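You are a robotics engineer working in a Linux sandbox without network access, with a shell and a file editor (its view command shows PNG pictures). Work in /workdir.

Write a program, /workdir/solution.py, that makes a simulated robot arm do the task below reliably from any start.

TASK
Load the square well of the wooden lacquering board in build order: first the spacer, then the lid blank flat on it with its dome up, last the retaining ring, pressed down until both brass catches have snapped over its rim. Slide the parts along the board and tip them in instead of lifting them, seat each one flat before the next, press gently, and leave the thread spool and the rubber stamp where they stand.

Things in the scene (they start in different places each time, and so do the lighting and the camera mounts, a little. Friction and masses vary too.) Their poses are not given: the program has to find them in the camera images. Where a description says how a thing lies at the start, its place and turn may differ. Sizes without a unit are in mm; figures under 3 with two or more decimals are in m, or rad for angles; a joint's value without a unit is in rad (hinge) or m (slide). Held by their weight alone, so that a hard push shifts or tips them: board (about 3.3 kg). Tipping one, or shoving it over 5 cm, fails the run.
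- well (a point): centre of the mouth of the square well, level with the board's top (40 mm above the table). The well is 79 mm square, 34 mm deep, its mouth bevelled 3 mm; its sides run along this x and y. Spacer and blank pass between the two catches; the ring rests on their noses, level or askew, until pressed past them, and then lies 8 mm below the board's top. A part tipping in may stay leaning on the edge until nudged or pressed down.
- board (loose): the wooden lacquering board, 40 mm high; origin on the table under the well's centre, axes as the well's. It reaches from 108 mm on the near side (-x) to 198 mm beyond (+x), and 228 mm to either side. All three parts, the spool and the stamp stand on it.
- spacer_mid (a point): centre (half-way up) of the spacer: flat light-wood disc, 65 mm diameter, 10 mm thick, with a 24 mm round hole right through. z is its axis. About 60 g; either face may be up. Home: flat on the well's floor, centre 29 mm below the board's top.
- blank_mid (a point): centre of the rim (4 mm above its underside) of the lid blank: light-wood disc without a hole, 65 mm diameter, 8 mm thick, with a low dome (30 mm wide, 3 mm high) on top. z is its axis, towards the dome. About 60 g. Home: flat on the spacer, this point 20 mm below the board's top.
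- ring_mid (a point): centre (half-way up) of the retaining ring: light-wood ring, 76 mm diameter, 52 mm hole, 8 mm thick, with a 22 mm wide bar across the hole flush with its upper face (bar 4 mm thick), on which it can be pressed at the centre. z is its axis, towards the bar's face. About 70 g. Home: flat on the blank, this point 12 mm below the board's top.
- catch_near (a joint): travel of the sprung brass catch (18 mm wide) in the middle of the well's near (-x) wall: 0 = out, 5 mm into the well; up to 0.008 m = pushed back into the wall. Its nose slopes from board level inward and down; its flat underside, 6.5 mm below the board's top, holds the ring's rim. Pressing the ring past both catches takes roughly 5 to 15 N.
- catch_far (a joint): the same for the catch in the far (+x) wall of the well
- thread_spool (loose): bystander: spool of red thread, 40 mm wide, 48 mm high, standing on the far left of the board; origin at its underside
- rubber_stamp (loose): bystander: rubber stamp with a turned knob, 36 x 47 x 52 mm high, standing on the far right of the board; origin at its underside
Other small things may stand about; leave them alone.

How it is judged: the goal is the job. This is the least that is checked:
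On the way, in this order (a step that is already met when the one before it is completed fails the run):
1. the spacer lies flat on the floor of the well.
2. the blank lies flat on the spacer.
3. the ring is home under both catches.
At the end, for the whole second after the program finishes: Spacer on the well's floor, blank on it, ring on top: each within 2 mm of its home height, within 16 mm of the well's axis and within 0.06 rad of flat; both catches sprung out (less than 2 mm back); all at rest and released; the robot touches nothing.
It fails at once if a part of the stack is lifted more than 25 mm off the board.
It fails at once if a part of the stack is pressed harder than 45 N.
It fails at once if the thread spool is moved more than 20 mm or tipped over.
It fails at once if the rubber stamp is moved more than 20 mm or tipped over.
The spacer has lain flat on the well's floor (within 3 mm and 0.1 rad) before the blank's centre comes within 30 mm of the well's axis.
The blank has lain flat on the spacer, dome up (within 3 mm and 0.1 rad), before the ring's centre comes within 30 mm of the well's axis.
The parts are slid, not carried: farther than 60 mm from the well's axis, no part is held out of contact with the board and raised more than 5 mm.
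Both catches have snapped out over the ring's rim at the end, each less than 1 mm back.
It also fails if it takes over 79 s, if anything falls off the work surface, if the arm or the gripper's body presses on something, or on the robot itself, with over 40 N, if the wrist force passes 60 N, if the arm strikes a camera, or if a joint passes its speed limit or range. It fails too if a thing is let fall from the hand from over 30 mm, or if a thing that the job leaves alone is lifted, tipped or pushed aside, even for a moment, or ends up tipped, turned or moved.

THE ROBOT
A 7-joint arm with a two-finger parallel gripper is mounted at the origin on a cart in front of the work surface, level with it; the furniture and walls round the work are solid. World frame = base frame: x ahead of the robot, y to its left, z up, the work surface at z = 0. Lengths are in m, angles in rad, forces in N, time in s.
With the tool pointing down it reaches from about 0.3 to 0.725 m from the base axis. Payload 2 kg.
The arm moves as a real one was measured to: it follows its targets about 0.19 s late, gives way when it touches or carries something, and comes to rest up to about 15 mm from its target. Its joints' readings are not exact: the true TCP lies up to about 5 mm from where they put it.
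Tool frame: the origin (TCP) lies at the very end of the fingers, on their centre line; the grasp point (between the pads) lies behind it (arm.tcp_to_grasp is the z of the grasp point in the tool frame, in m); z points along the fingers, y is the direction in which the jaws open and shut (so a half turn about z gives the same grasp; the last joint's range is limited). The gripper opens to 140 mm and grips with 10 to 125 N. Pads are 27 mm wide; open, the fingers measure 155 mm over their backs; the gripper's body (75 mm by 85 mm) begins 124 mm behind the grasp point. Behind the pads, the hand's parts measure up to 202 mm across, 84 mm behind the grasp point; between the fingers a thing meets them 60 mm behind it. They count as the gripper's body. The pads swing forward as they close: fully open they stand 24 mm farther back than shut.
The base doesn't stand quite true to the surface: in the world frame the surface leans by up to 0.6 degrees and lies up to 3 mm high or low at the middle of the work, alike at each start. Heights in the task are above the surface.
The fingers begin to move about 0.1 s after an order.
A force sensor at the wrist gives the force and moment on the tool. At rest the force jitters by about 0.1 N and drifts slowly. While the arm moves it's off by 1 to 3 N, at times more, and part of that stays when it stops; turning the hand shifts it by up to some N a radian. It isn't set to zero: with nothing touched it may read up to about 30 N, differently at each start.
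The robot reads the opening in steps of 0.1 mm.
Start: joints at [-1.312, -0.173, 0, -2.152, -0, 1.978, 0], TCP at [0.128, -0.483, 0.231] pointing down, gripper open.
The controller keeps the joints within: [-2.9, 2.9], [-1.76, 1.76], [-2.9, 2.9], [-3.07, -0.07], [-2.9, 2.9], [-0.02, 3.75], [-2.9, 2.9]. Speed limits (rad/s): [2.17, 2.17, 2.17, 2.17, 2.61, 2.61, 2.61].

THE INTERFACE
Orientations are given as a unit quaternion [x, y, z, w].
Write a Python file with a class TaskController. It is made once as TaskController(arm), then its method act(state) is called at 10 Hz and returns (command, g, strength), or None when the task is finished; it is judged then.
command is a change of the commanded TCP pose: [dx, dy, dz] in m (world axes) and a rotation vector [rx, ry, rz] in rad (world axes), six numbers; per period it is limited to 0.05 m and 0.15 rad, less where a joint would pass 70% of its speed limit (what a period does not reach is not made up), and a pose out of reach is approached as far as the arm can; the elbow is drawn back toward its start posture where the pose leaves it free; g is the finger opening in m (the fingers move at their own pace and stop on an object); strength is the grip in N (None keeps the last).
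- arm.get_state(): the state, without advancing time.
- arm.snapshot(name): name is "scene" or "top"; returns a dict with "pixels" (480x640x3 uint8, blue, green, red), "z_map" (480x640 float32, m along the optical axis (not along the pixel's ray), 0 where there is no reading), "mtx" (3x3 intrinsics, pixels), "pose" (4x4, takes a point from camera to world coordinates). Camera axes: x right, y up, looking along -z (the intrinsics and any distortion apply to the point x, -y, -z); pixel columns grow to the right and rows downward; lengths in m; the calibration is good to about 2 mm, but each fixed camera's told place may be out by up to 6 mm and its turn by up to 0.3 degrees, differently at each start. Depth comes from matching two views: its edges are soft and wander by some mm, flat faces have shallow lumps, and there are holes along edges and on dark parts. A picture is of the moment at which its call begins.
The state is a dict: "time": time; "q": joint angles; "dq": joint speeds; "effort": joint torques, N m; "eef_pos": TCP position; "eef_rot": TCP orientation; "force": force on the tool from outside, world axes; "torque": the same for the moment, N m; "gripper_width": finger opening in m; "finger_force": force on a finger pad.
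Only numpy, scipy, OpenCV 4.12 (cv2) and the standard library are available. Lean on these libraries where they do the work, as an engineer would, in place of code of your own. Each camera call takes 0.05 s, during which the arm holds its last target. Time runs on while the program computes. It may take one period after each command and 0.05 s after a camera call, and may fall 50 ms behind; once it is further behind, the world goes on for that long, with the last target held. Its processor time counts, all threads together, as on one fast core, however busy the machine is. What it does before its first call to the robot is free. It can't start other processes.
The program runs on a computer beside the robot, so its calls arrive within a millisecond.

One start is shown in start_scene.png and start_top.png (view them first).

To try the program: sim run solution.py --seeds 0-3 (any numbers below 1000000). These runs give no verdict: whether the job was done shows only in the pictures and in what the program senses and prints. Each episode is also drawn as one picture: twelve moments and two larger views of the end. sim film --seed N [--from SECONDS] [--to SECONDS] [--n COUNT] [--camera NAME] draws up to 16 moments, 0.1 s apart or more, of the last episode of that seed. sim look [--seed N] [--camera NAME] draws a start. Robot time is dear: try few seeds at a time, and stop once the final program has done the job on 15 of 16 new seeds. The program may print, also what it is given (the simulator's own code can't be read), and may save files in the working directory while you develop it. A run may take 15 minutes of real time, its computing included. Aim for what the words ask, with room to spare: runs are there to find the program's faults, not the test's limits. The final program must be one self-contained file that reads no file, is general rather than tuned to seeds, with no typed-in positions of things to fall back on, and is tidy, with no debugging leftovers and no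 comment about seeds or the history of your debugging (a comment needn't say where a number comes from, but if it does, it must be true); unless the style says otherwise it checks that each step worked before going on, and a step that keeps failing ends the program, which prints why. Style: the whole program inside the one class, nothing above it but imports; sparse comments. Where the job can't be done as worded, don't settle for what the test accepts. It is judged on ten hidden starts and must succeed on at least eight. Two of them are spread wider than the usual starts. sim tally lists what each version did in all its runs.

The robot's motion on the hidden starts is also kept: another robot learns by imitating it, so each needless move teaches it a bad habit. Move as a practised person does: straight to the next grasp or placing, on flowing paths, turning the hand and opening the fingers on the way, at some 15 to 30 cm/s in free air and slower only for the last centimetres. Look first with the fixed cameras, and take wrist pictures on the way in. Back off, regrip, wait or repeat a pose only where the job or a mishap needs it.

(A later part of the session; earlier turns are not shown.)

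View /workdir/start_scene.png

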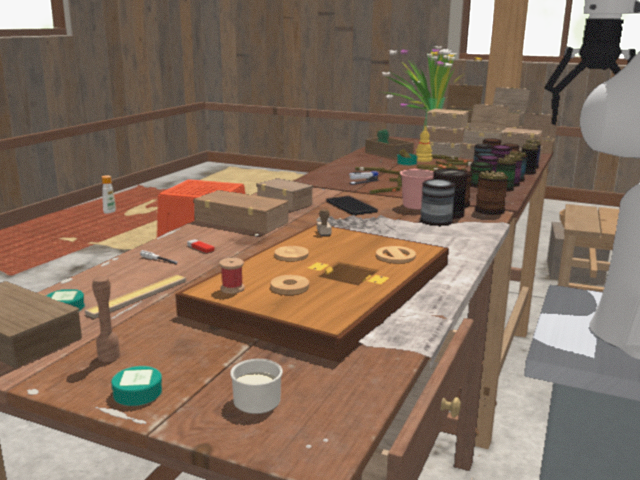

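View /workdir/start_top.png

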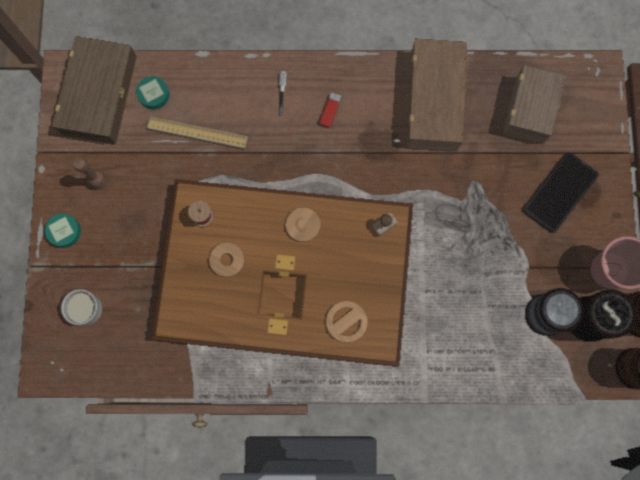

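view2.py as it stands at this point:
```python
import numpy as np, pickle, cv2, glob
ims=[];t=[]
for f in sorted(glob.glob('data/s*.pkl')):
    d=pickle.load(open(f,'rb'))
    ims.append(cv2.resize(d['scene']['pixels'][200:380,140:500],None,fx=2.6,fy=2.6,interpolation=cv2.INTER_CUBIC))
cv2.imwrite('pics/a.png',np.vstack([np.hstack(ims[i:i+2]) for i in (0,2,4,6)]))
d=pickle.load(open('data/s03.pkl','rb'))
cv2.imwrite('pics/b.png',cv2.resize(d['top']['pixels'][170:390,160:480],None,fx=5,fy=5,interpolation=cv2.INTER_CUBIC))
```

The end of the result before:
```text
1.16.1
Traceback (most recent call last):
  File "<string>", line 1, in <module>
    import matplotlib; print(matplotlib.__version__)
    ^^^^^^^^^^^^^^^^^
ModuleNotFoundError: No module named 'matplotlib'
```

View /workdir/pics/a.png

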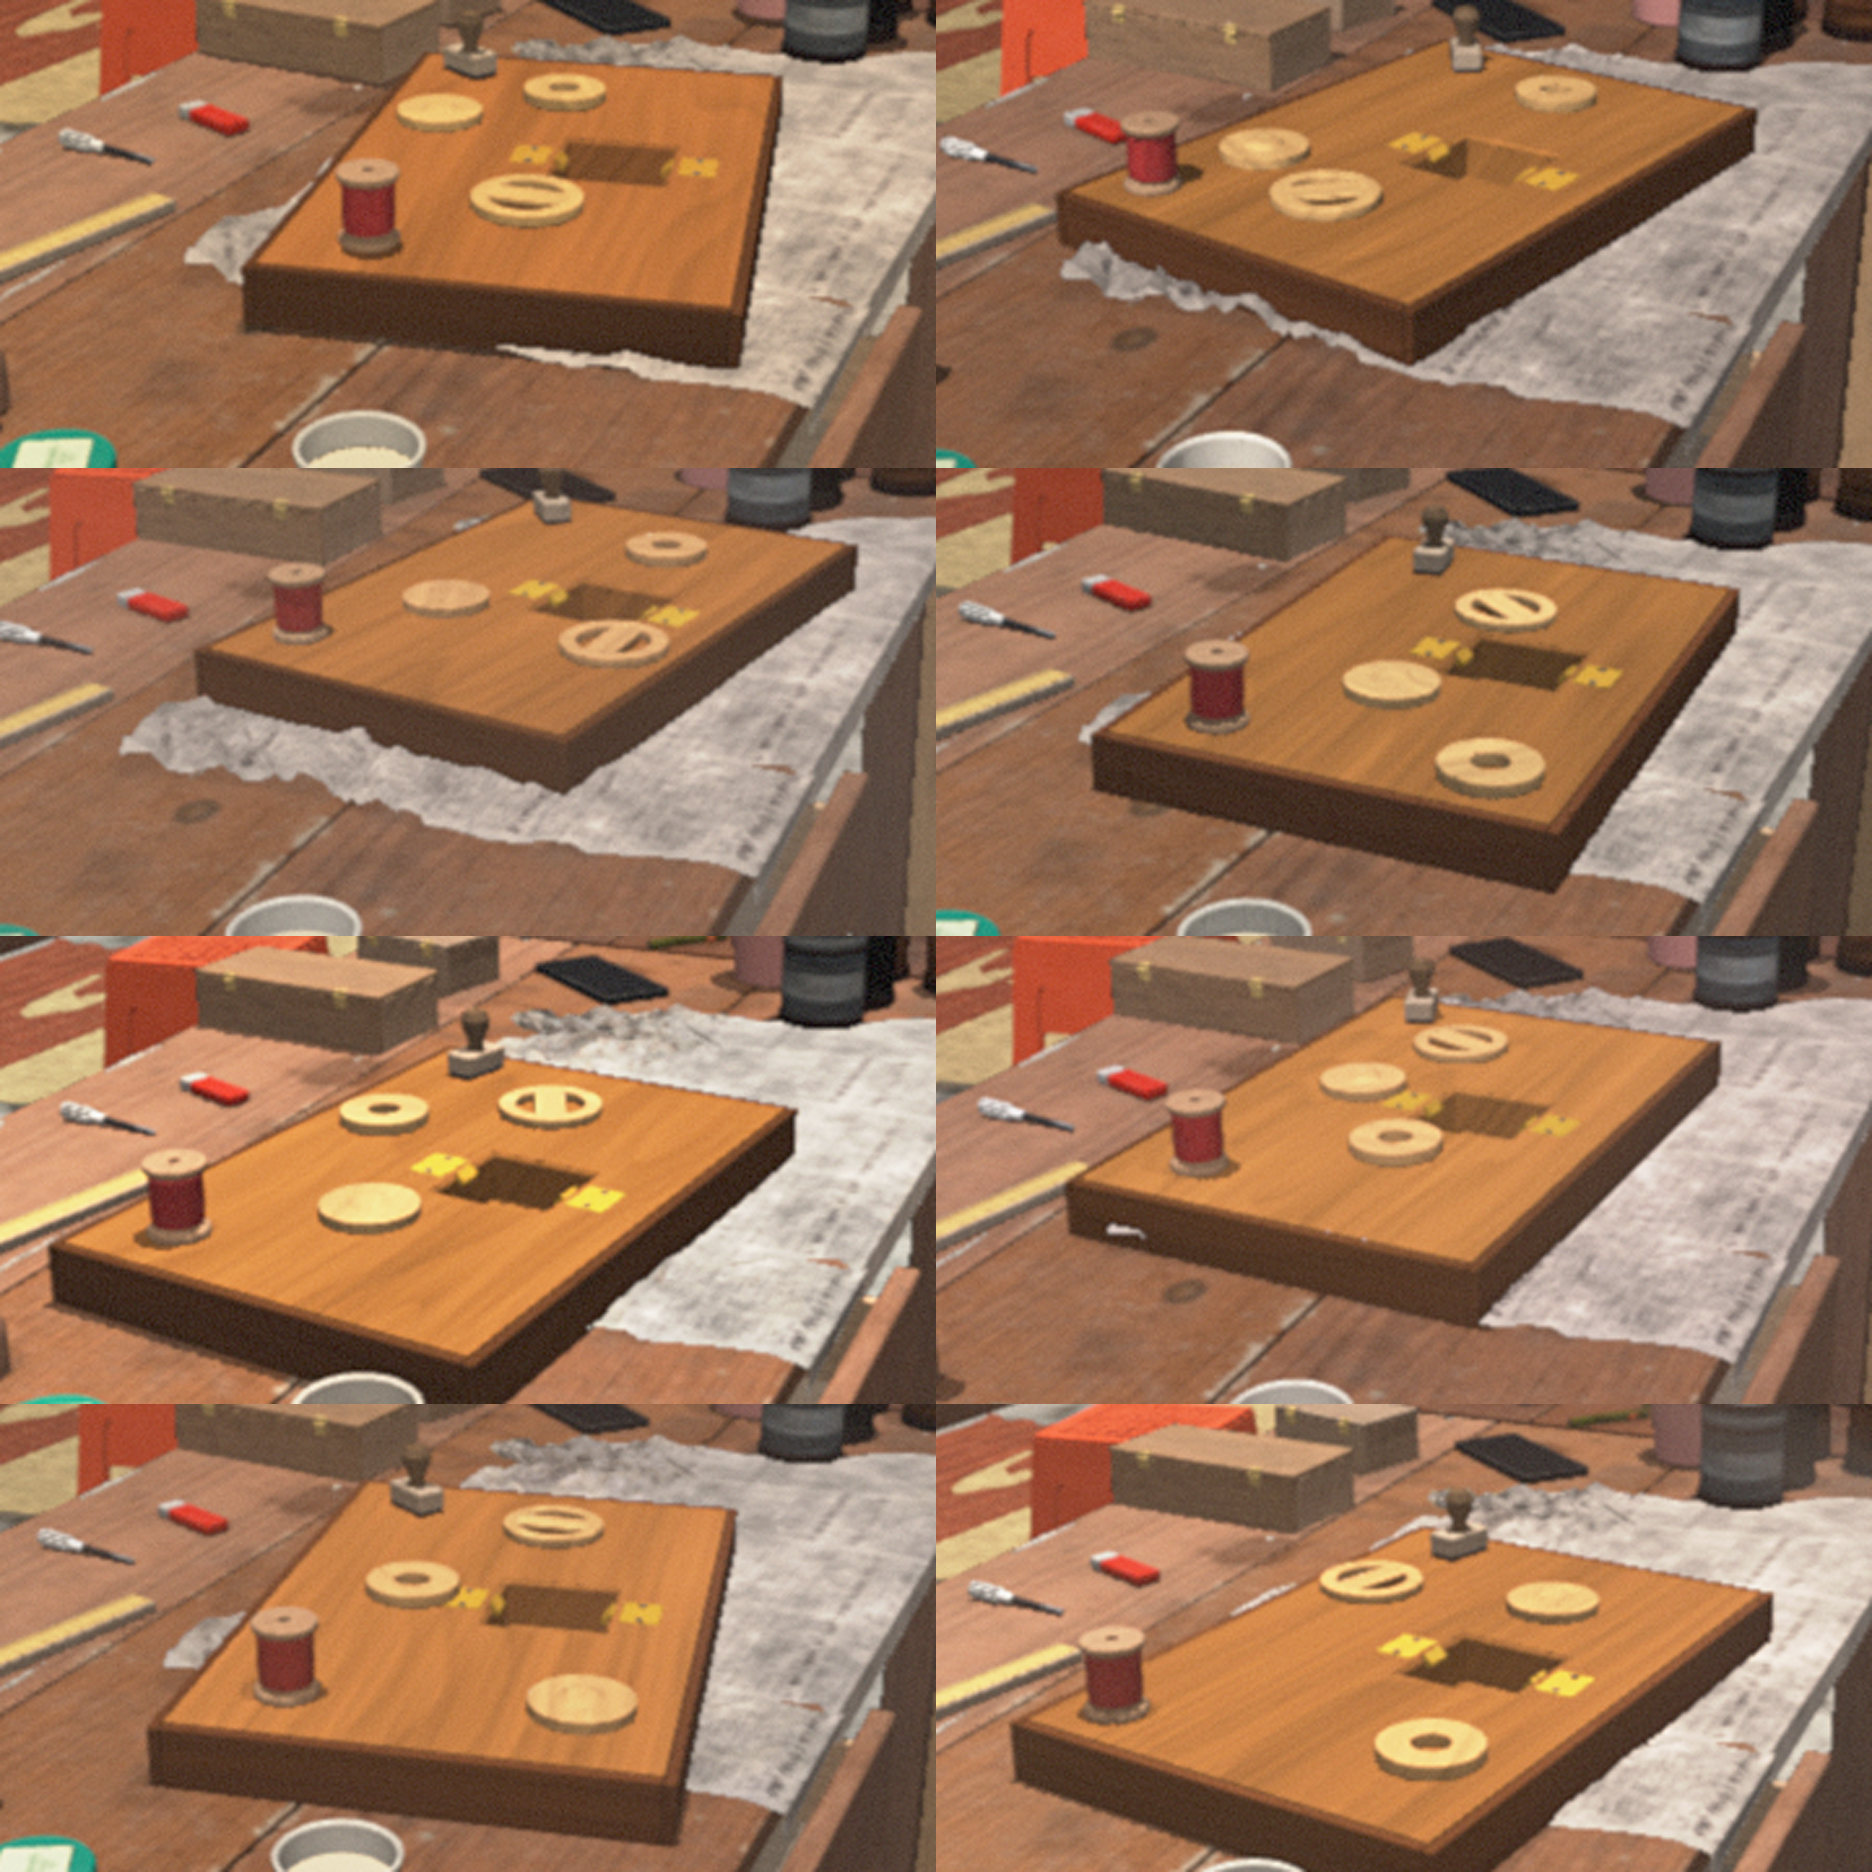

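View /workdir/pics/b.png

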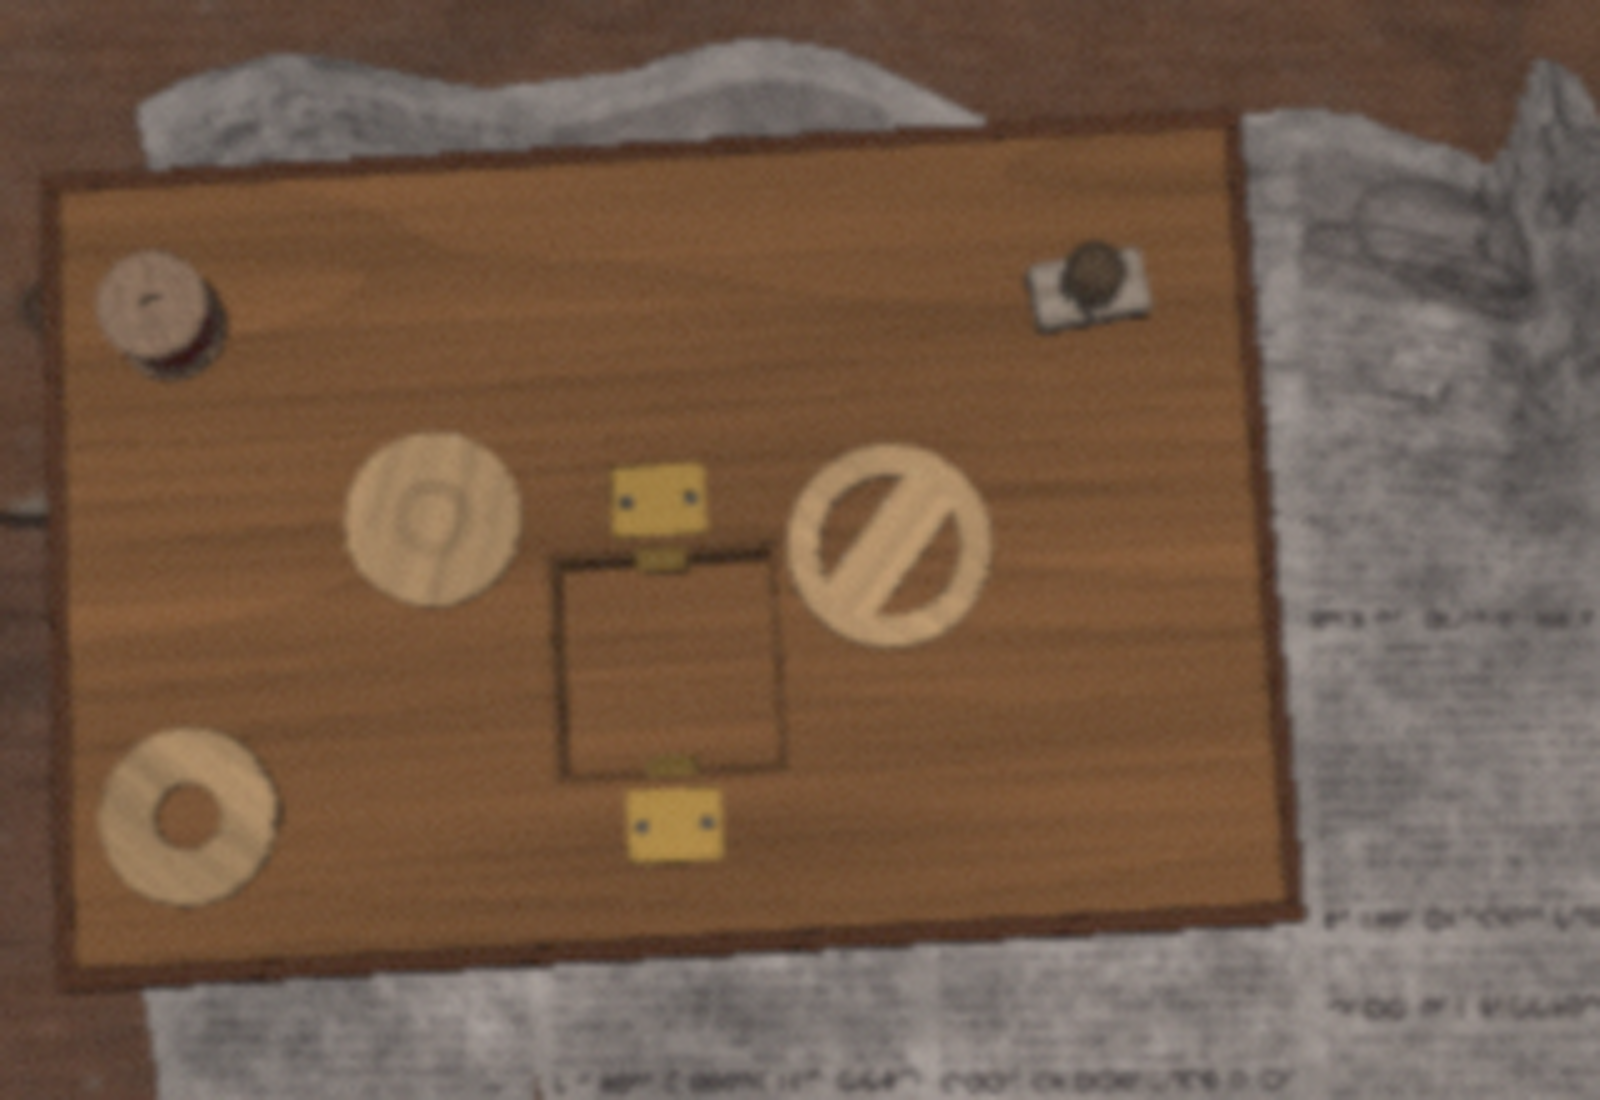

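```bash
cd /workdir; cat > percep.py <<'E'
import cv2
import numpy as np
from scipy import ndimage
from scipy.optimize import least_squares
from scipy.spatial.transform import Rotation


class P:
    PARTS = {"spacer": (0.0325, 0.010), "blank": (0.0325, 0.008), "ring": (0.038, 0.008)}
    BOARD_MID = np.array([0.045, 0.0])
    BOARD_HALF = np.array([0.153, 0.228])

    @staticmethod
    def unit(angle):
        return np.stack([np.cos(angle), np.sin(angle)], -1)

    @staticmethod
    def at_height(xy, z):
        xy = np.asarray(xy, float)
        return np.concatenate([xy, np.broadcast_to(z, xy.shape[:-1])[..., None]], -1)

    @staticmethod
    def grid(xs, ys):
        return np.stack(np.meshgrid(xs, ys, indexing="ij"), -1)

    @staticmethod
    def pose(rotvec, shift):
        m = np.eye(4)
        m[:3, :3] = Rotation.from_rotvec(rotvec).as_matrix()
        m[:3, 3] = shift
        return m

    @staticmethod
    def apply(m, points):
        return points @ m[:3, :3].T + m[:3, 3]

    @staticmethod
    def project(camera, points):
        mtx, pose = camera
        c = (points - pose[:3, 3]) @ pose[:3, :3]
        return np.stack([mtx[0, 2] - mtx[0, 0] * c[..., 0] / c[..., 2],
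                         mtx[1, 2] + mtx[1, 1] * c[..., 1] / c[..., 2]], -1)

    @staticmethod
    def sample(image, uv):
        return cv2.remap(image, uv.astype(np.float32), None, cv2.INTER_LINEAR, borderMode=cv2.BORDER_REPLICATE)

    def cloud(self, camera, z_map):
        mtx, pose = camera
        v, u = np.nonzero(z_map > 0)
        z = z_map[v, u]
        return self.apply(pose, np.stack([(u - mtx[0, 2]) / mtx[0, 0] * z, (mtx[1, 2] - v) / mtx[1, 1] * z, -z], -1))

    def find_board(self, shot):
        """Pose of the well's mouth in the world: roughly from depth, finely from the board's dark edging."""
        camera = shot["mtx"], shot["pose"]
        points = self.cloud(camera, shot["z_map"])
        cell = 0.005
        xs, ys = np.arange(0.1, 1.0, cell), np.arange(-0.6, 0.6, cell)
        level = np.zeros(shot["z_map"].shape, np.float32)
        level[shot["z_map"] > 0] = np.abs(points[:, 2] - 0.043) < 0.017
        level = self.sample(level, self.project(camera, self.at_height(self.grid(xs, ys), 0.04)))
        span = np.arange(-60, 61) * cell
        best = (-np.inf,)
        for yaw in np.radians(np.arange(-60, 61, 3)):
            local = self.grid(span, span) @ np.array([self.unit(yaw), self.unit(yaw + np.pi / 2)]).T
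            outside = (np.abs(local) - self.BOARD_HALF).max(-1)
            template = np.where(outside < 0, 1.0, -1.0 * (outside < 0.025))
            template[np.abs(local + self.BOARD_MID).max(-1) < 0.04] = -3
            score = cv2.matchTemplate(level, template.astype(np.float32), cv2.TM_CCORR)
            i, j = np.unravel_index(score.argmax(), score.shape)
            best = max(best, (score[i, j] / (template > 0).sum(), yaw, xs[i + 60], ys[j + 60]))
        match, yaw, x, y = best
        self.match = match
        board = self.pose([0, 0, yaw], [x, y, 0.04]) @ self.pose([0, 0, 0], [*-self.BOARD_MID, 0])

        local = self.apply(np.linalg.inv(board), points)
        local = local[((np.abs(local[:, :2] - self.BOARD_MID) - self.BOARD_HALF).max(1) < -0.02)
                      & (np.abs(local[:, 2]) < 0.02)][::5]
        design = self.at_height(local[:, :2], 1.0)
        a, b, c = least_squares(lambda p: design @ p - local[:, 2], np.zeros(3), loss="cauchy", f_scale=0.002).x
        board = board @ self.pose([b, -a, 0], [0, 0, c])

        image = shot["pixels"].astype(np.float32)
        warmth = image[..., 2] + image[..., 1] - 2 * image[..., 0]
        along = np.linspace(-0.9, 0.9, 40)[:, None]
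        normal = np.repeat(self.unit(np.arange(4) * np.pi / 2), len(along), 0)
        edge = (normal + np.tile(along, (4, 1)) * normal[:, ::-1]) * (self.BOARD_HALF - 0.008) + self.BOARD_MID
        for reach in (0.016, 0.005):
            steps = np.arange(-reach, reach, 0.00025)
            probes = self.at_height(edge[:, None] + steps[:, None] * normal[:, None], 0.0)
            profile = self.sample(warmth, self.project(camera, self.apply(board, probes)))
            found = steps[ndimage.gaussian_filter1d(profile, (2, 5), 1, order=1).argmin(1)] if 0 else steps[ndimage.gaussian_filter(profile, (0.7, 5), order=(0, 1), mode="nearest").argmin(1)]
            design = np.column_stack([normal, edge[:, 0] * normal[:, 1] - edge[:, 1] * normal[:, 0], np.abs(normal)])
            fit = least_squares(lambda p: design @ p - found, np.zeros(5), loss="soft_l1", f_scale=0.0005)
            board = board @ self.pose([0, 0, fit.x[2]], [*fit.x[:2], 0])
        self.dbg = fit.x[3:] * 1e3, np.median(np.abs(fit.fun)) * 1e3, a, b, c
        return board

    @staticmethod
    def paleness(image):
        return (image[..., 0] + 5) / (image[..., 2] + 5)

    def find_parts(self, camera, image):
        cell = 0.002
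        xs, ys = np.arange(-0.14, 0.23, cell), np.arange(-0.26, 0.26, cell)
        xy = self.grid(xs, ys)
        view = self.sample(image, self.project(camera, self.at_height(xy, 0.008)))
        on_board = (np.abs(xy - self.BOARD_MID) - self.BOARD_HALF).max(-1) < -0.005
        wood = np.median(view[on_board], 0)
        light = np.clip((view[..., 0] / wood[0] - 1.15) / 0.35, 0, 1) * on_board * (np.abs(xy).max(-1) > 0.03)
        light = light.astype(np.float32)
        span = np.arange(-23, 24) * cell
        r = np.linalg.norm(self.grid(span, span), axis=-1)
        def mean(lo, hi):
            band = ((r >= lo) & (r < hi)).astype(np.float32)
            return cv2.filter2D(light, -1, band / band.sum())
        core, body, rim, gap, hoop, beyond = (mean(*b) for b in ((0, .009), (.014, .024), (.027, .031), (.035, .037), (.028, .036), (.041, .045)))
        scores = {"spacer": np.minimum(np.minimum(body, rim) - gap, 1 - core),
                  "blank": np.minimum(np.minimum(body, rim) - gap, core),
                  "ring": np.minimum(hoop - beyond, 2 * (1 - body))}
        out = {}
        for name, score in scores.items():
            i = np.unravel_index(score.argmax(), score.shape)
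            s2 = np.where(np.linalg.norm(xy - xy[i], axis=-1) > 0.03, score, -1).max()
            out[name] = xy[i], score[i], s2
        return out

    def outline(self, camera, name, centres, angles):
        """Image points of a lying part's silhouette."""
        radius, thickness = self.PARTS[name]
        ray = self.unit(angles)
        facing = ray @ (camera[1][:2, 3] - np.mean(np.reshape(centres, (-1, 2)), 0)) > 0
        return self.project(camera, self.at_height(np.asarray(centres)[..., None, :] + radius * ray, thickness * ~facing))

    def locate(self, camera, image, name, guess, reach):
        """Centre of a part lying on the board near guess, from the unhidden stretches of its outline."""
        angles = np.arange(72) * np.pi / 36
        ring = self.outline(camera, name, guess, angles)
        radius = self.PARTS[name][0]
        flat = self.project(camera, self.at_height(guess + radius * self.unit(angles), 0.0))
        normal = (np.roll(flat, 1, 0) - np.roll(flat, -1, 0))[:, ::-1] * [1, -1]
        normal /= np.linalg.norm(normal, axis=1, keepdims=True)
        normal *= np.sign(np.sum(normal * (flat - flat.mean(0))))
        span = np.arange(-reach, reach + 1e-6, 0.0015)
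        centres = guess + self.grid(span, span).reshape(-1, 2)
        def contrast(centres):
            rim = self.outline(camera, name, centres, angles)
            inner, outer = self.sample(image, rim - 2 * normal), self.sample(image, rim + 2 * normal)
            pi, po = self.paleness(inner), self.paleness(outer)
            return np.clip(pi - po, 0, 0.12) * (pi < 0.75) * (inner[..., 1] > 0.6*outer[..., 1])
        centre = centres[contrast(centres).sum(1).argmax()]
        steps = np.arange(-2.5, 2.51, 0.25)
        for _ in range(2):
            rim = self.outline(camera, name, centre, angles)
            profile = self.sample(image, rim[:, None] + steps[:, None] * normal[:, None])
            pale = self.paleness(profile)
            inner, outer = pale[:, :3].mean(1), pale[:, -3:].mean(1)
            good = (inner - outer > 0.06) & (pale.max(1) < 0.75) & (profile[..., 2].min(1) > 0.5 * profile[..., 2].max(1))
            if good.sum() < 14:
                return None
            share = np.clip((pale[good] - outer[good, None]) / (inner - outer)[good, None], 0, 1)
            seen = rim[good] + (share.mean(1, keepdims=True) - 0.5) * 5.25 * normal[good]
            def misfit(p):
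                return np.sum((self.outline(camera, name, p[:2] / 1000, angles)[good] - seen) * normal[good], 1) + p[2]
            fit = least_squares(lambda p: np.append(misfit(p), 3*p[2]), [*centre * 1000, 0], loss="soft_l1", f_scale=0.3)
            centre = fit.x[:2] / 1000
        self.dbg = good.sum(), round(fit.x[2], 2), round(np.std(fit.fun), 2)
        self.seen = seen
        return centre
E
cat > t1.py <<'E'
from percep import *
import pickle,glob,time
np.set_printoptions(precision=2,suppress=True)
p=P();ims=[]
for f in sorted(glob.glob('data/s*.pkl')):
    d=pickle.load(open(f,'rb'));t=time.process_time()
    B=p.find_board(d['top']);print(f,'t',round(time.process_time()-t,2),'match',p.match,B[:3,3]*1e3,np.degrees(np.arctan2(B[1,0],B[0,0])),np.array(p.dbg[0]),np.array(p.dbg[1:])*[1,57,57,1e3])
    top=d['top']['mtx'],np.linalg.inv(B)@d['top']['pose'];sc=d['scene']['mtx'],np.linalg.inv(B)@d['scene']['pose']
    im=d['top']['pixels'].astype('f');im2=d['scene']['pixels'].astype('f')
    for n,(c,s,s2) in p.find_parts(top,im).items():
        a=p.locate(top,im,n,c,.003);g=p.dbg;a2=p.locate(top,d['top2']['pixels'].astype('f'),n,c,.003)
        t=time.process_time();b=p.locate(sc,im2,n,a,.036)
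        print('  ',n,c*1e3,round(s,2),round(s2,2),a*1e3,(a2-a)*1e3,g,None if b is None else (b-a)*1e3,p.dbg,round(time.process_time()-t,3))
    xs=np.arange(.09,-.09,-.0004)
    v=p.sample(im,p.project(top,p.at_height(p.grid(xs,xs),0.)))
    ims.append(v)
m=np.mean(ims,0)*1.6
for k in (-.0425,.0425,0): 
    i=int(round((.09-k)/.0004));m[i,::8]=255;m[::8,i]=255
cv2.imwrite('pics/a.png',cv2.resize(m,None,fx=2,fy=2))
for v in ims:
    y=((v[...,1]-v[...,0])>0.5*(np.median(v[...,1]-v[...,0])+np.median((v[...,1]-v[...,0])[60:90,210:240])))&(np.abs(xs)>.044)[:,None]&(np.abs(xs)<.025)[None]&(np.abs(xs)<.08)[:,None]
    y=ndimage.binary_fill_holes(y)
    o=[]
    for s in (1,-1):
        i,j=np.nonzero(y&(xs*s>0)[:,None]);o+=[xs[i].mean()*1e3,xs[j].mean()*1e3]
    print(np.array(o))
E
python3 t1.py
```

View /workdir/pics/a.png

```text
data/s00.pkl t 0.63 match 0.9255703095651766 [476.41   2.06  38.75] 12.87005273612695 [-0.33 -0.37] [ 0.13  0.17 -0.32 -1.24]
   spacer [  58. -130.] 0.99 0.29 [  58.18 -128.55] [ 0.12 -0.04] (np.int64(72), np.float64(0.08), np.float64(0.2)) [3.3  7.81] (np.int64(72), np.float64(-0.37), np.float64(0.25)) 0.09
   blank [142. -64.] 0.99 0.3 [143.12 -63.09] [-0.06  0.06] (np.int64(72), np.float64(0.14), np.float64(0.2)) [2.   7.57] (np.int64(72), np.float64(-0.19), np.float64(0.23)) 0.021
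   ring [44. 94.] 1.0 0.43 [44.55 94.74] [-0.04  0.08] (np.int64(72), np.float64(0.06), np.float64(0.22)) [3.22 5.91] (np.int64(68), np.float64(-0.45), np.float64(0.31)) 0.021
data/s01.pkl t 0.6 match 0.9333413551840721 [506.72 -22.65  41.2 ] -11.749166150930714 [0.27 0.32] [ 0.18  0.25 -0.28  1.18]
   spacer [  30. -146.] 0.99 0.32 [  29.28 -146.95] [-0.09 -0.1 ] (np.int64(72), np.float64(0.06), np.float64(0.26)) [-23.07  28.52] (np.int64(66), np.float64(-0.47), np.float64(0.32)) 0.064
   blank [132.  86.] 1.0 0.3 [132.01  85.58] [-0.09  0.05] (np.int64(69), np.float64(0.27), np.float64(0.28)) [-25.59  22.48] (np.int64(72), np.float64(-0.33), np.float64(0.26)) 0.017
   ring [ 40. 128.] 1.0 0.43 [ 40.41 127.01] [-0.02 -0.04] (np.int64(70), np.float64(0.16), np.float64(0.24)) [-23.33  21.21] (np.int64(72), np.float64(-0.57), np.float64(0.31)) 0.018
data/s02.pkl t 0.57 match 0.9295314040782306 [476.5  -80.65  41.27] -10.670095524780495 [0.02 0.21] [ 0.13  0.31 -0.48  1.27]
   spacer [  12. -122.] 0.97 0.29 [  12.35 -123.04] [0.01 0.07] (np.int64(72), np.float64(-0.02), np.float64(0.18)) [-15.98   8.17] (np.int64(72), np.float64(-0.43), np.float64(0.22)) 0.066
   blank [98. 62.] 0.98 0.29 [98.73 60.69] [-0.06 -0.09] (np.int64(72), np.float64(0.09), np.float64(0.2)) [-17.5    5.94] (np.int64(72), np.float64(-0.34), np.float64(0.23)) 0.036
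   ring [-56.  80.] 1.0 0.45 [-55.53  79.24] [0.05 0.09] (np.int64(72), np.float64(0.11), np.float64(0.22)) [-14.11   3.71] (np.int64(70), np.float64(-0.48), np.float64(0.29)) 0.018
data/s03.pkl t 0.58 match 0.9354194654003192 [469.56  13.81  41.86] 2.390123471380745 [-0.33  2.42] [ 0.21 -0.16 -0.83  1.88]
   spacer [-48. 180.] 0.99 0.31 [-47.84 179.25] [ 0.07 -0.08] (np.int64(72), np.float64(-0.03), np.float64(0.21)) [2.42 7.45] (np.int64(72), np.float64(-0.5), np.float64(0.24)) 0.066
   blank [56. 86.] 1.0 0.31 [56.87 86.48] [-0.13 -0.09] (np.int64(72), np.float64(0.14), np.float64(0.2)) [2.66 6.04] (np.int64(72), np.float64(-0.15), np.float64(0.15)) 0.028
   ring [ 38. -82.] 1.0 0.42 [ 37.64 -81.3 ] [ 0.07 -0.03] (np.int64(72), np.float64(0.1), np.float64(0.18)) [2.66 7.25] (np.int64(72), np.float64(-0.29), np.float64(0.22)) 0.016
data/s04.pkl t 0.56 match 0.9353813652519707 [499.3  113.08  41.06] -6.369908508321135 [-1.    1.85] [ 0.16  0.39 -0.58  1.05]
   spacer [140. -50.] 0.99 0.3 [140.72 -49.45] [0.06 0.02] (np.int64(72), np.float64(-0.29), np.float64(0.21)) [5.32 6.47] (np.int64(68), np.float64(-0.62), np.float64(0.39)) 0.078
   blank [52. 94.] 1.0 0.32 [52.53 94.62] [ 0.   -0.01] (np.int64(72), np.float64(-0.07), np.float64(0.16)) [4.92 5.44] (np.int64(55), np.float64(-0.32), np.float64(0.18)) 0.034
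   ring [  46. -126.] 1.0 0.41 [  45.66 -124.82] [0.03 0.03] (np.int64(72), np.float64(-0.21), np.float64(0.17)) [7.08 4.19] (np.int64(65), np.float64(-0.45), np.float64(0.24)) 0.018
data/s05.pkl t 0.56 match 0.9382670241223954 [519.58  -2.61  41.7 ] -3.4708333234865716 [-0.17 -0.05] [ 0.13  0.59 -0.86  1.71]
   spacer [24. 86.] 0.96 0.29 [23.4  85.43] [-0.05  0.03] (np.int64(72), np.float64(-0.3), np.float64(0.19)) [5.84 1.73] (np.int64(64), np.float64(-0.41), np.float64(0.22)) 0.079
   blank [104. -12.] 0.97 0.29 [104.07 -12.72] [-0.04  0.03] (np.int64(72), np.float64(-0.11), np.float64(0.15)) [4.79 4.21] (np.int64(72), np.float64(-0.19), np.float64(0.17)) 0.017
   ring [  76. -122.] 0.98 0.43 [  75.69 -121.99] [-0.   -0.05] (np.int64(72), np.float64(-0.27), np.float64(0.2)) [4.47 4.74] (np.int64(68), np.float64(-0.34), np.float64(0.18)) 0.016
data/s06.pkl t 0.56 match 0.8981680465228212 [469.37  74.9   32.73] 12.392335094927995 [2.71 2.72] [ 0.3   0.06 -0.54 -7.27]
   spacer [102.   0.] 0.99 0.28 [101.52  -0.26] [0.01 0.08] (np.int64(72), np.float64(-0.33), np.float64(0.24)) [  9.88 -19.73] (np.int64(72), np.float64(-0.33), np.float64(0.22)) 0.079
   blank [-40. 154.] 0.99 0.29 [-39.97 154.52] [0.04 0.  ] (np.int64(72), np.float64(-0.09), np.float64(0.21)) [  6.25 -18.68] (np.int64(72), np.float64(0.01), np.float64(0.21)) 0.017
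   ring [  28. -138.] 0.98 0.45 [  27.32 -138.46] [-0.08  0.  ] (np.int64(72), np.float64(-0.15), np.float64(0.17)) [  9.51 -23.24] (np.int64(72), np.float64(-0.12), np.float64(0.18)) 0.016
data/s07.pkl t 0.54 match 0.9315015088330518 [463.63  98.9   41.79] -7.685611094939232 [-0.65  2.31] [ 0.19  0.36 -0.52  1.77]
   spacer [-46. 138.] 0.99 0.3 [-45.9  136.87] [-0.01  0.07] (np.int64(72), np.float64(-0.04), np.float64(0.19)) [-12.97  12.51] (np.int64(72), np.float64(-0.81), np.float64(0.34)) 0.079
   blank [  12. -112.] 0.99 0.32 [  12.78 -110.92] [-0.18 -0.12] (np.int64(72), np.float64(0.15), np.float64(0.22)) [-15.6   17.05] (np.int64(72), np.float64(-0.45), np.float64(0.24)) 0.036
   ring [146. -80.] 1.0 0.42 [146.06 -79.5 ] [-0.09  0.01] (np.int64(72), np.float64(-0.12), np.float64(0.2)) [-18.17  16.97] (np.int64(67), np.float64(-0.72), np.float64(0.39)) 0.017
[ 60.04  -0.52 -59.79  -0.31]
[ 59.82   0.23 -60.33   0.71]
[ 59.89  -0.38 -60.22   0.3 ]
[ 59.93   2.18 -59.84   3.28]
[ 59.98   3.08 -59.25   3.12]
[ 59.52   0.62 -59.69  -0.58]
[ 60.24   3.76 -57.19   2.82]
[ 59.98   3.21 -59.71   3.25]
[ WARN:0@2.639] global loadsave.cpp:1063 imwrite_ Unsupported depth image for selected encoder is fallbacked to CV_8U.
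```

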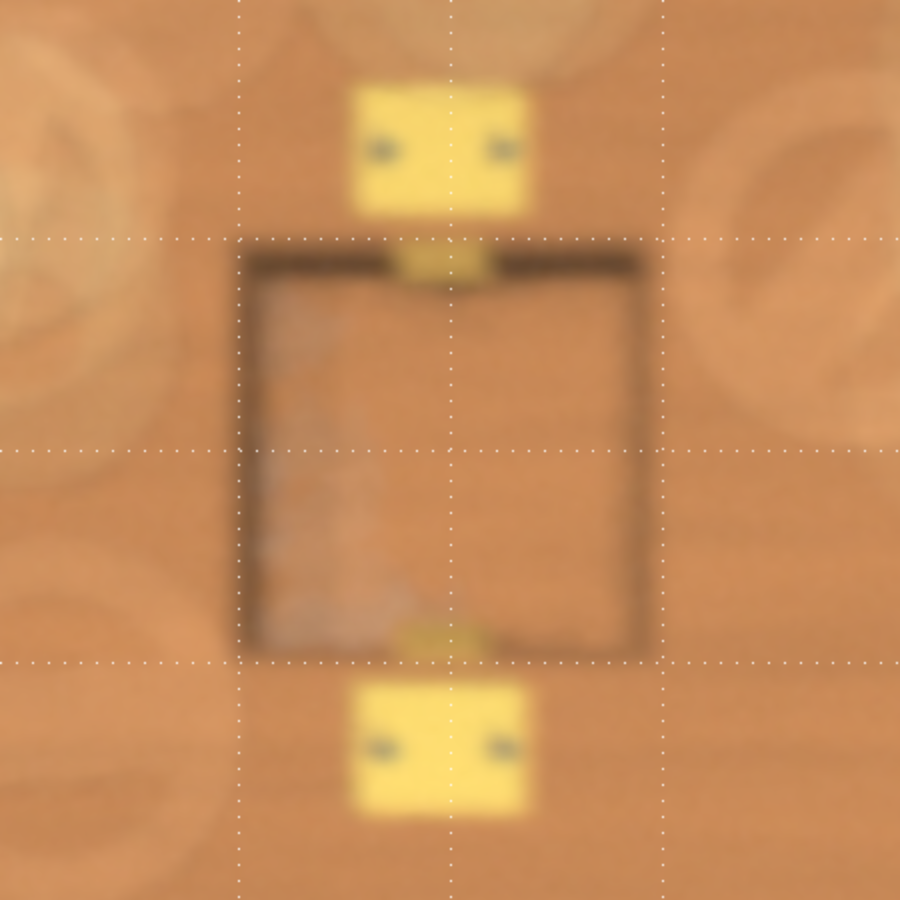

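```bash
cd /workdir; python3 - <<'E'
s=open('percep.py').read()
s=s.replace("warmth = image[..., 2] + image[..., 1] - 2 * image[..., 0]","warmth = np.minimum(image[..., 2], 2.5 * image[..., 0] + 999) - 0.3 * image[..., 0]")
s=s.replace("steps[ndimage.gaussian_filter1d(profile, (2, 5), 1, order=1).argmin(1)] if 0 else ","")
open('percep.py','w').write(s)
E
python3 t1.py 2>&1| grep -v '^   '
cat > exp_body.py <<'E'

class TaskController(P):
    GAP = 0.040
    def __init__(self, arm):
        self.arm = arm
        self.log = []; self.shots = []
        self.steps = self.job()
        self.tag = ''
    def act(self, state):
        self.state = state
        try:
            return next(self.steps)
        except StopIteration:
            import pickle, os
            n = len(os.listdir('/workdir/runs'))
            pickle.dump(dict(log=self.log, shots=self.shots, board=self.board, parts=self.parts), open('/workdir/runs/r%03d.pkl' % n, 'wb'))
            print('saved', n)
            return None
    def snap(self, name, tag):
        st = self.arm.get_state()
        s = self.arm.snapshot(name)
        self.shots.append((name, tag, st, s))
        return s
    def hand(self):
        r = Rotation.from_quat(self.state['eef_rot']).as_matrix()
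        return self.apply(np.linalg.inv(self.board), np.asarray(self.state['eef_pos']))
    def rot(self, yaw):
        return Rotation.from_matrix(self.board[:3, :3]) * Rotation.from_euler('xz', [np.pi, yaw])
    def step(self, goal):
        t = self.state['time']
        self.goal = np.array(goal)
        self.hist.append((t, *goal))
        h = np.array(self.hist[-8:])
        due = np.array([np.interp(t - 0.24, h[:, 0], h[:, k]) for k in (1, 2, 3)])
        err = due - self.hand()
        self.trim += self.gain * np.clip(err, -0.005, 0.005)
        pos = self.apply(self.board, self.goal[:3] + self.trim)
        rot = self.rot(goal[3])
        cmd = np.r_[pos - self.pos, (rot * self.ori.inv()).as_rotvec()]
        self.pos, self.ori = pos, rot
        self.log.append(dict(self.state, tag=self.tag, goal=self.goal.copy(), trim=self.trim.copy(), hand=self.hand(), cmd=pos, cmdrot=rot.as_quat(), err=err))
        return cmd, self.gap, 40
    def timed(self, path, speed, v0=0., v1=0., acc=0.5):
        d = np.diff(path, axis=0)
        ds = np.maximum(np.maximum(np.linalg.norm(d[:, :3], axis=1), np.abs(d[:, 3]) * np.broadcast_to(speed, len(path))[1:] / 1.2), 1e-7)
        v = np.array(np.broadcast_to(speed, len(path))); v[0] = v0; v[-1] = v1
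        for i in range(1, len(v)): v[i] = min(v[i], np.sqrt(v[i-1]**2 + 2*acc*ds[i-1]))
        for i in range(len(v)-2, -1, -1): v[i] = min(v[i], np.sqrt(v[i+1]**2 + 2*acc*ds[i]))
        t = np.r_[0, np.cumsum(2*ds/(v[1:]+v[:-1]))]
        ts = np.linspace(0, t[-1], int(np.ceil(t[-1]/0.1))+1)[1:]
        return np.stack([np.interp(ts, t, c) for c in path.T], 1)
    @staticmethod
    def bezier(ctrl, n):
        t = np.linspace(0, 1, n)[:, None]
        return np.hstack([(1-t)**3, 3*t*(1-t)**2, 3*t*t*(1-t), t**3]) @ ctrl
    def fly(self, to, up, v1=0.):
        a = self.goal; b = np.array(to)
        b[3] += np.pi*np.round((a[3]-b[3]*1 + np.clip(-a[3],-.5,.5))/np.pi)
        c1 = a.copy(); c2 = b.copy(); c1[2] = max(a[2], up); c2[2] = up
        path = self.bezier(np.array([a, c1, c2, b]), 80)
        for g in self.timed(path, 0.25, 0, v1): yield self.step(g)
    def touch(self, floor, force, speed=0.02):
        f0 = self.state['force'][2]
        self.gain = np.array([.2,.2,0])
        while self.state['force'][2]-f0 < force and self.goal[2] > floor:
            yield self.step(self.goal - [0,0,speed*.1,0])
        print(self.tag, 'touch', self.hand()*1e3, self.goal[:3]*1e3, self.state['force'][2]-f0)
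    def plan(self, name, sides):
        r = self.PARTS[name][0]; p0 = self.parts[name]
        back = np.sqrt(r*r-(self.GAP/2)**2)+0.0135
        best = (np.inf,)
        for side in sides:
            d = self.unit(side*np.pi/2); e = -0.05*d; L = np.linalg.norm(e-p0)
            ctrl = np.array([[p0, p0+a*L*self.unit(h), e-b*L*d, e] for h in np.radians(np.arange(0,360,10)) for a in (.3,.6) for b in (.2,.4,.7)])
            c = self.bezier(ctrl, 40); v = np.gradient(c, axis=1); h = np.unwrap(np.arctan2(v[...,1], v[...,0]))
            cost = np.linalg.norm(v, axis=-1).sum(1) + 0.03*np.abs(np.diff(h)).sum(1) + .02*(np.diff(h)**2).sum(1)*10
            cost += 20*np.maximum(0, 0.05-np.abs(c).max(-1)).max(1)
            tcp = c - back*self.unit(h)
            for n, q in self.parts.items():
                if n != name and n not in self.done:
                    gap = np.minimum(np.linalg.norm(c-q, axis=-1)-r, np.linalg.norm(tcp-q, axis=-1)-.032).min(1)-self.PARTS[n][0]
                    cost += 10*np.maximum(0, 0.015-gap)
            i = cost.argmin()
            if cost[i] < best[0]: best = cost[i], c[i], h[i], d
        _, c, h, d = best
        c = np.vstack([c[0]-np.linspace(.02,0,10,endpoint=False)[:,None]*self.unit(h[0]), c, c[-1]+np.linspace(0,0.05-self.STOP[name],20)[1:,None]*d])
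        h = np.r_[[h[0]]*10, h, [h[-1]]*19]
        return np.column_stack([c-back*self.unit(h), h*0, h]), d
    STOP = dict(spacer=0.005, blank=0.005, ring=0.002)
    SIDES = dict(spacer=(0,1,2,3), blank=(0,1,2,3), ring=(0,1,2,3))
    def job(self):
        top = self.snap('top','start'); self.snap('scene','start')
        self.board = self.find_board(top)
        cam = top['mtx'], np.linalg.inv(self.board)@top['pose']; im = top['pixels'].astype('f')
        self.parts = {n: self.locate(cam, im, n, c[0], .003) for n, c in self.find_parts(cam, im).items()}
        self.board[2,3] = 0.04
        self.done = []
        self.state = self.arm.get_state()
        self.pos = np.array(self.state['eef_pos']); self.ori = Rotation.from_quat(self.state['eef_rot'])
        x = self.board[:3,:3].T @ self.ori.apply([1,0,0])
        self.goal = np.r_[self.hand(), np.arctan2(x[1], x[0])]
        self.hist = [(self.state['time']-1, *self.goal)]; self.trim = np.zeros(3); self.gap = self.GAP
        for name in self.PARTS:
            path, d = self.plan(name, self.SIDES[name]); print(name, self.parts[name], d)
            self.tag = name+' fly'; self.gain = np.array([.15,.15,.15])
            yield from self.fly(path[0]+[0,0,.02,0], .12 if name=='spacer' else .07, .02)
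            path[:,3] += self.goal[3]-path[0,3]
            self.tag = name+' settle'
            for _ in range(4): yield self.step(self.goal-[0,0,.002,0])
            self.tag = name+' down'
            yield from self.touch(-.015, 3)
            z0 = self.hand()[2]
            self.snap('scene', name+' touch'); self.snap('top', name+' touch')
            path[:,2] = z0+.003
            self.gain = np.array([.2,.2,.2])
            self.tag = name+' push'
            for _ in range(2): yield self.step(path[0])
            for k, g in enumerate(self.timed(path, np.r_[np.full(len(path)-19,.1), np.full(19,.05)])):
                yield self.step(g)
                if k%8==7: self.snap('scene', name+' push')
            self.tag = name+' wait'
            for _ in range(5): yield self.step(self.goal)
            self.snap('scene', name+' pushed')
            self.tag = name+' over'
            if name=='ring': self.gap = 0.
            a = self.goal; b = np.r_[0,0,z0+.012,a[3]]
            for g in self.timed(self.bezier(np.array([a,a+[0,0,.02,0],b+[0,0,.012,0],b]),30), .1, 0, .03): yield self.step(g)
            self.tag = name+' press'
            yield from self.touch(-.06, 22 if name=='ring' else 5, .03)
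            print('  depth', (self.hand()[2]-z0)*1e3)
            self.snap('scene', name+' pressed')
            self.tag = name+' up'; self.gain = np.array([.15,.15,0])
            a = self.goal; b = np.r_[0,0,z0+.02,a[3]]
            for g in self.timed(np.linspace(a,b,20), .1, 0, .1): yield self.step(g)
            self.done.append(name)
        self.tag='leave'
        yield from self.fly([0,-.2,.15,self.goal[3]], .12)
        for _ in range(4): yield self.step(self.goal)
        self.snap('top','end'); self.snap('scene','end')
E
mkdir -p runs; cat percep.py exp_body.py > exp.py; sim run exp.py --seeds 0
```

```text
[ WARN:0@2.878] global loadsave.cpp:1063 imwrite_ Unsupported depth image for selected encoder is fallbacked to CV_8U.
data/s00.pkl t 0.62 match 0.9255703095651766 [476.35   2.09  38.75] 12.864864436451406 [-0.39 -0.44] [ 0.11  0.17 -0.32 -1.24]
data/s01.pkl t 0.59 match 0.9333413551840721 [506.69 -22.67  41.2 ] -11.751562491859884 [0.19 0.25] [ 0.05  0.25 -0.28  1.18]
data/s02.pkl t 0.57 match 0.9295314040782306 [476.51 -80.59  41.27] -10.683190255196413 [-0.06  0.08] [ 0.1   0.31 -0.48  1.27]
data/s03.pkl t 0.58 match 0.9354194654003192 [469.44  16.74  41.82] 2.3907906188104238 [-0.4  -0.49] [ 0.16 -0.16 -0.83  1.88]
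data/s04.pkl t 0.61 match 0.9353813652519707 [499.57 116.17  41.03] -6.3542408905978816 [-1.13 -1.38] [ 0.13  0.39 -0.58  1.05]
data/s05.pkl t 0.62 match 0.9382670241223954 [519.63  -2.58  41.7 ] -3.4763070548336596 [-0.22 -0.15] [ 0.1   0.59 -0.86  1.71]
data/s06.pkl t 0.57 match 0.8981680465228212 [471.84  78.68  32.71] 12.266536579619503 [-0.25 -0.22] [ 0.07  0.06 -0.54 -7.27]
data/s07.pkl t 0.57 match 0.9315015088330518 [464.06 102.17  41.76] -7.6981477530990015 [-0.73 -0.97] [ 0.09  0.36 -0.52  1.77]
[ 60.11  -0.54 -59.72  -0.41]
[ 59.84   0.8  -60.31   0.31]
[ 59.89  -0.4  -60.23   0.26]
[ 59.92  -0.77 -59.85   0.37]
[ 60.03  -0.03 -59.19   0.37]
[ 59.46   0.57 -59.71  -0.62]
[ 57.03   0.69 -60.14  -0.42]
[ 59.99  -0.06 -59.69  -0.04]
seed 0: ran (31.64 s, 0.24 s of it while the program computed)
  peaks (forces smoothed over 0.04 s; joint_speed as a share of its limit): {'wrist_N': 28.42, 'joint_speed': 0.69}
  printed:
    spacer [ 0.0123701  -0.12306408] [6.123234e-17 1.000000e+00]
    spacer down touch [  26.64547109 -181.12299947    1.03767642] [  22.76848117 -181.25976824    0.        ] 4.5625732687354965
    spacer press touch [ -0.11922971   0.90638735 -23.4988913 ] [  0.           0.         -43.96232358] 6.30962765172686
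      depth -24.536567720904724
    blank [0.09869994 0.0606802 ] [-1.0000000e+00  1.2246468e-16]
    blank down touch [128.65723508 111.34213716   1.26965263] [128.17633041 111.92477863  -8.        ] 4.165028349122309
    blank press touch [-2.37796228  9.86411974 -1.11615414] [  0.           0.         -13.73034737] 19.21294756325156
      depth -2.3858067711520285
    ring [-0.05555823  0.07919752] [-1.8369702e-16 -1.0000000e+00]
    ring down touch [-118.82906784  100.65219425    0.70392586] [-117.44985072  101.56967673   -8.        ] 8.11661855555234
    ring press touch [ -52.91939089 -176.23032325    1.52709592] [  0.           0.         -32.29607414] 23.86114273662424
      depth 0.8231700503262205
    saved 0
seed 0 drawn, picture: /workdir/pics/film_9_0.png
1 run
```

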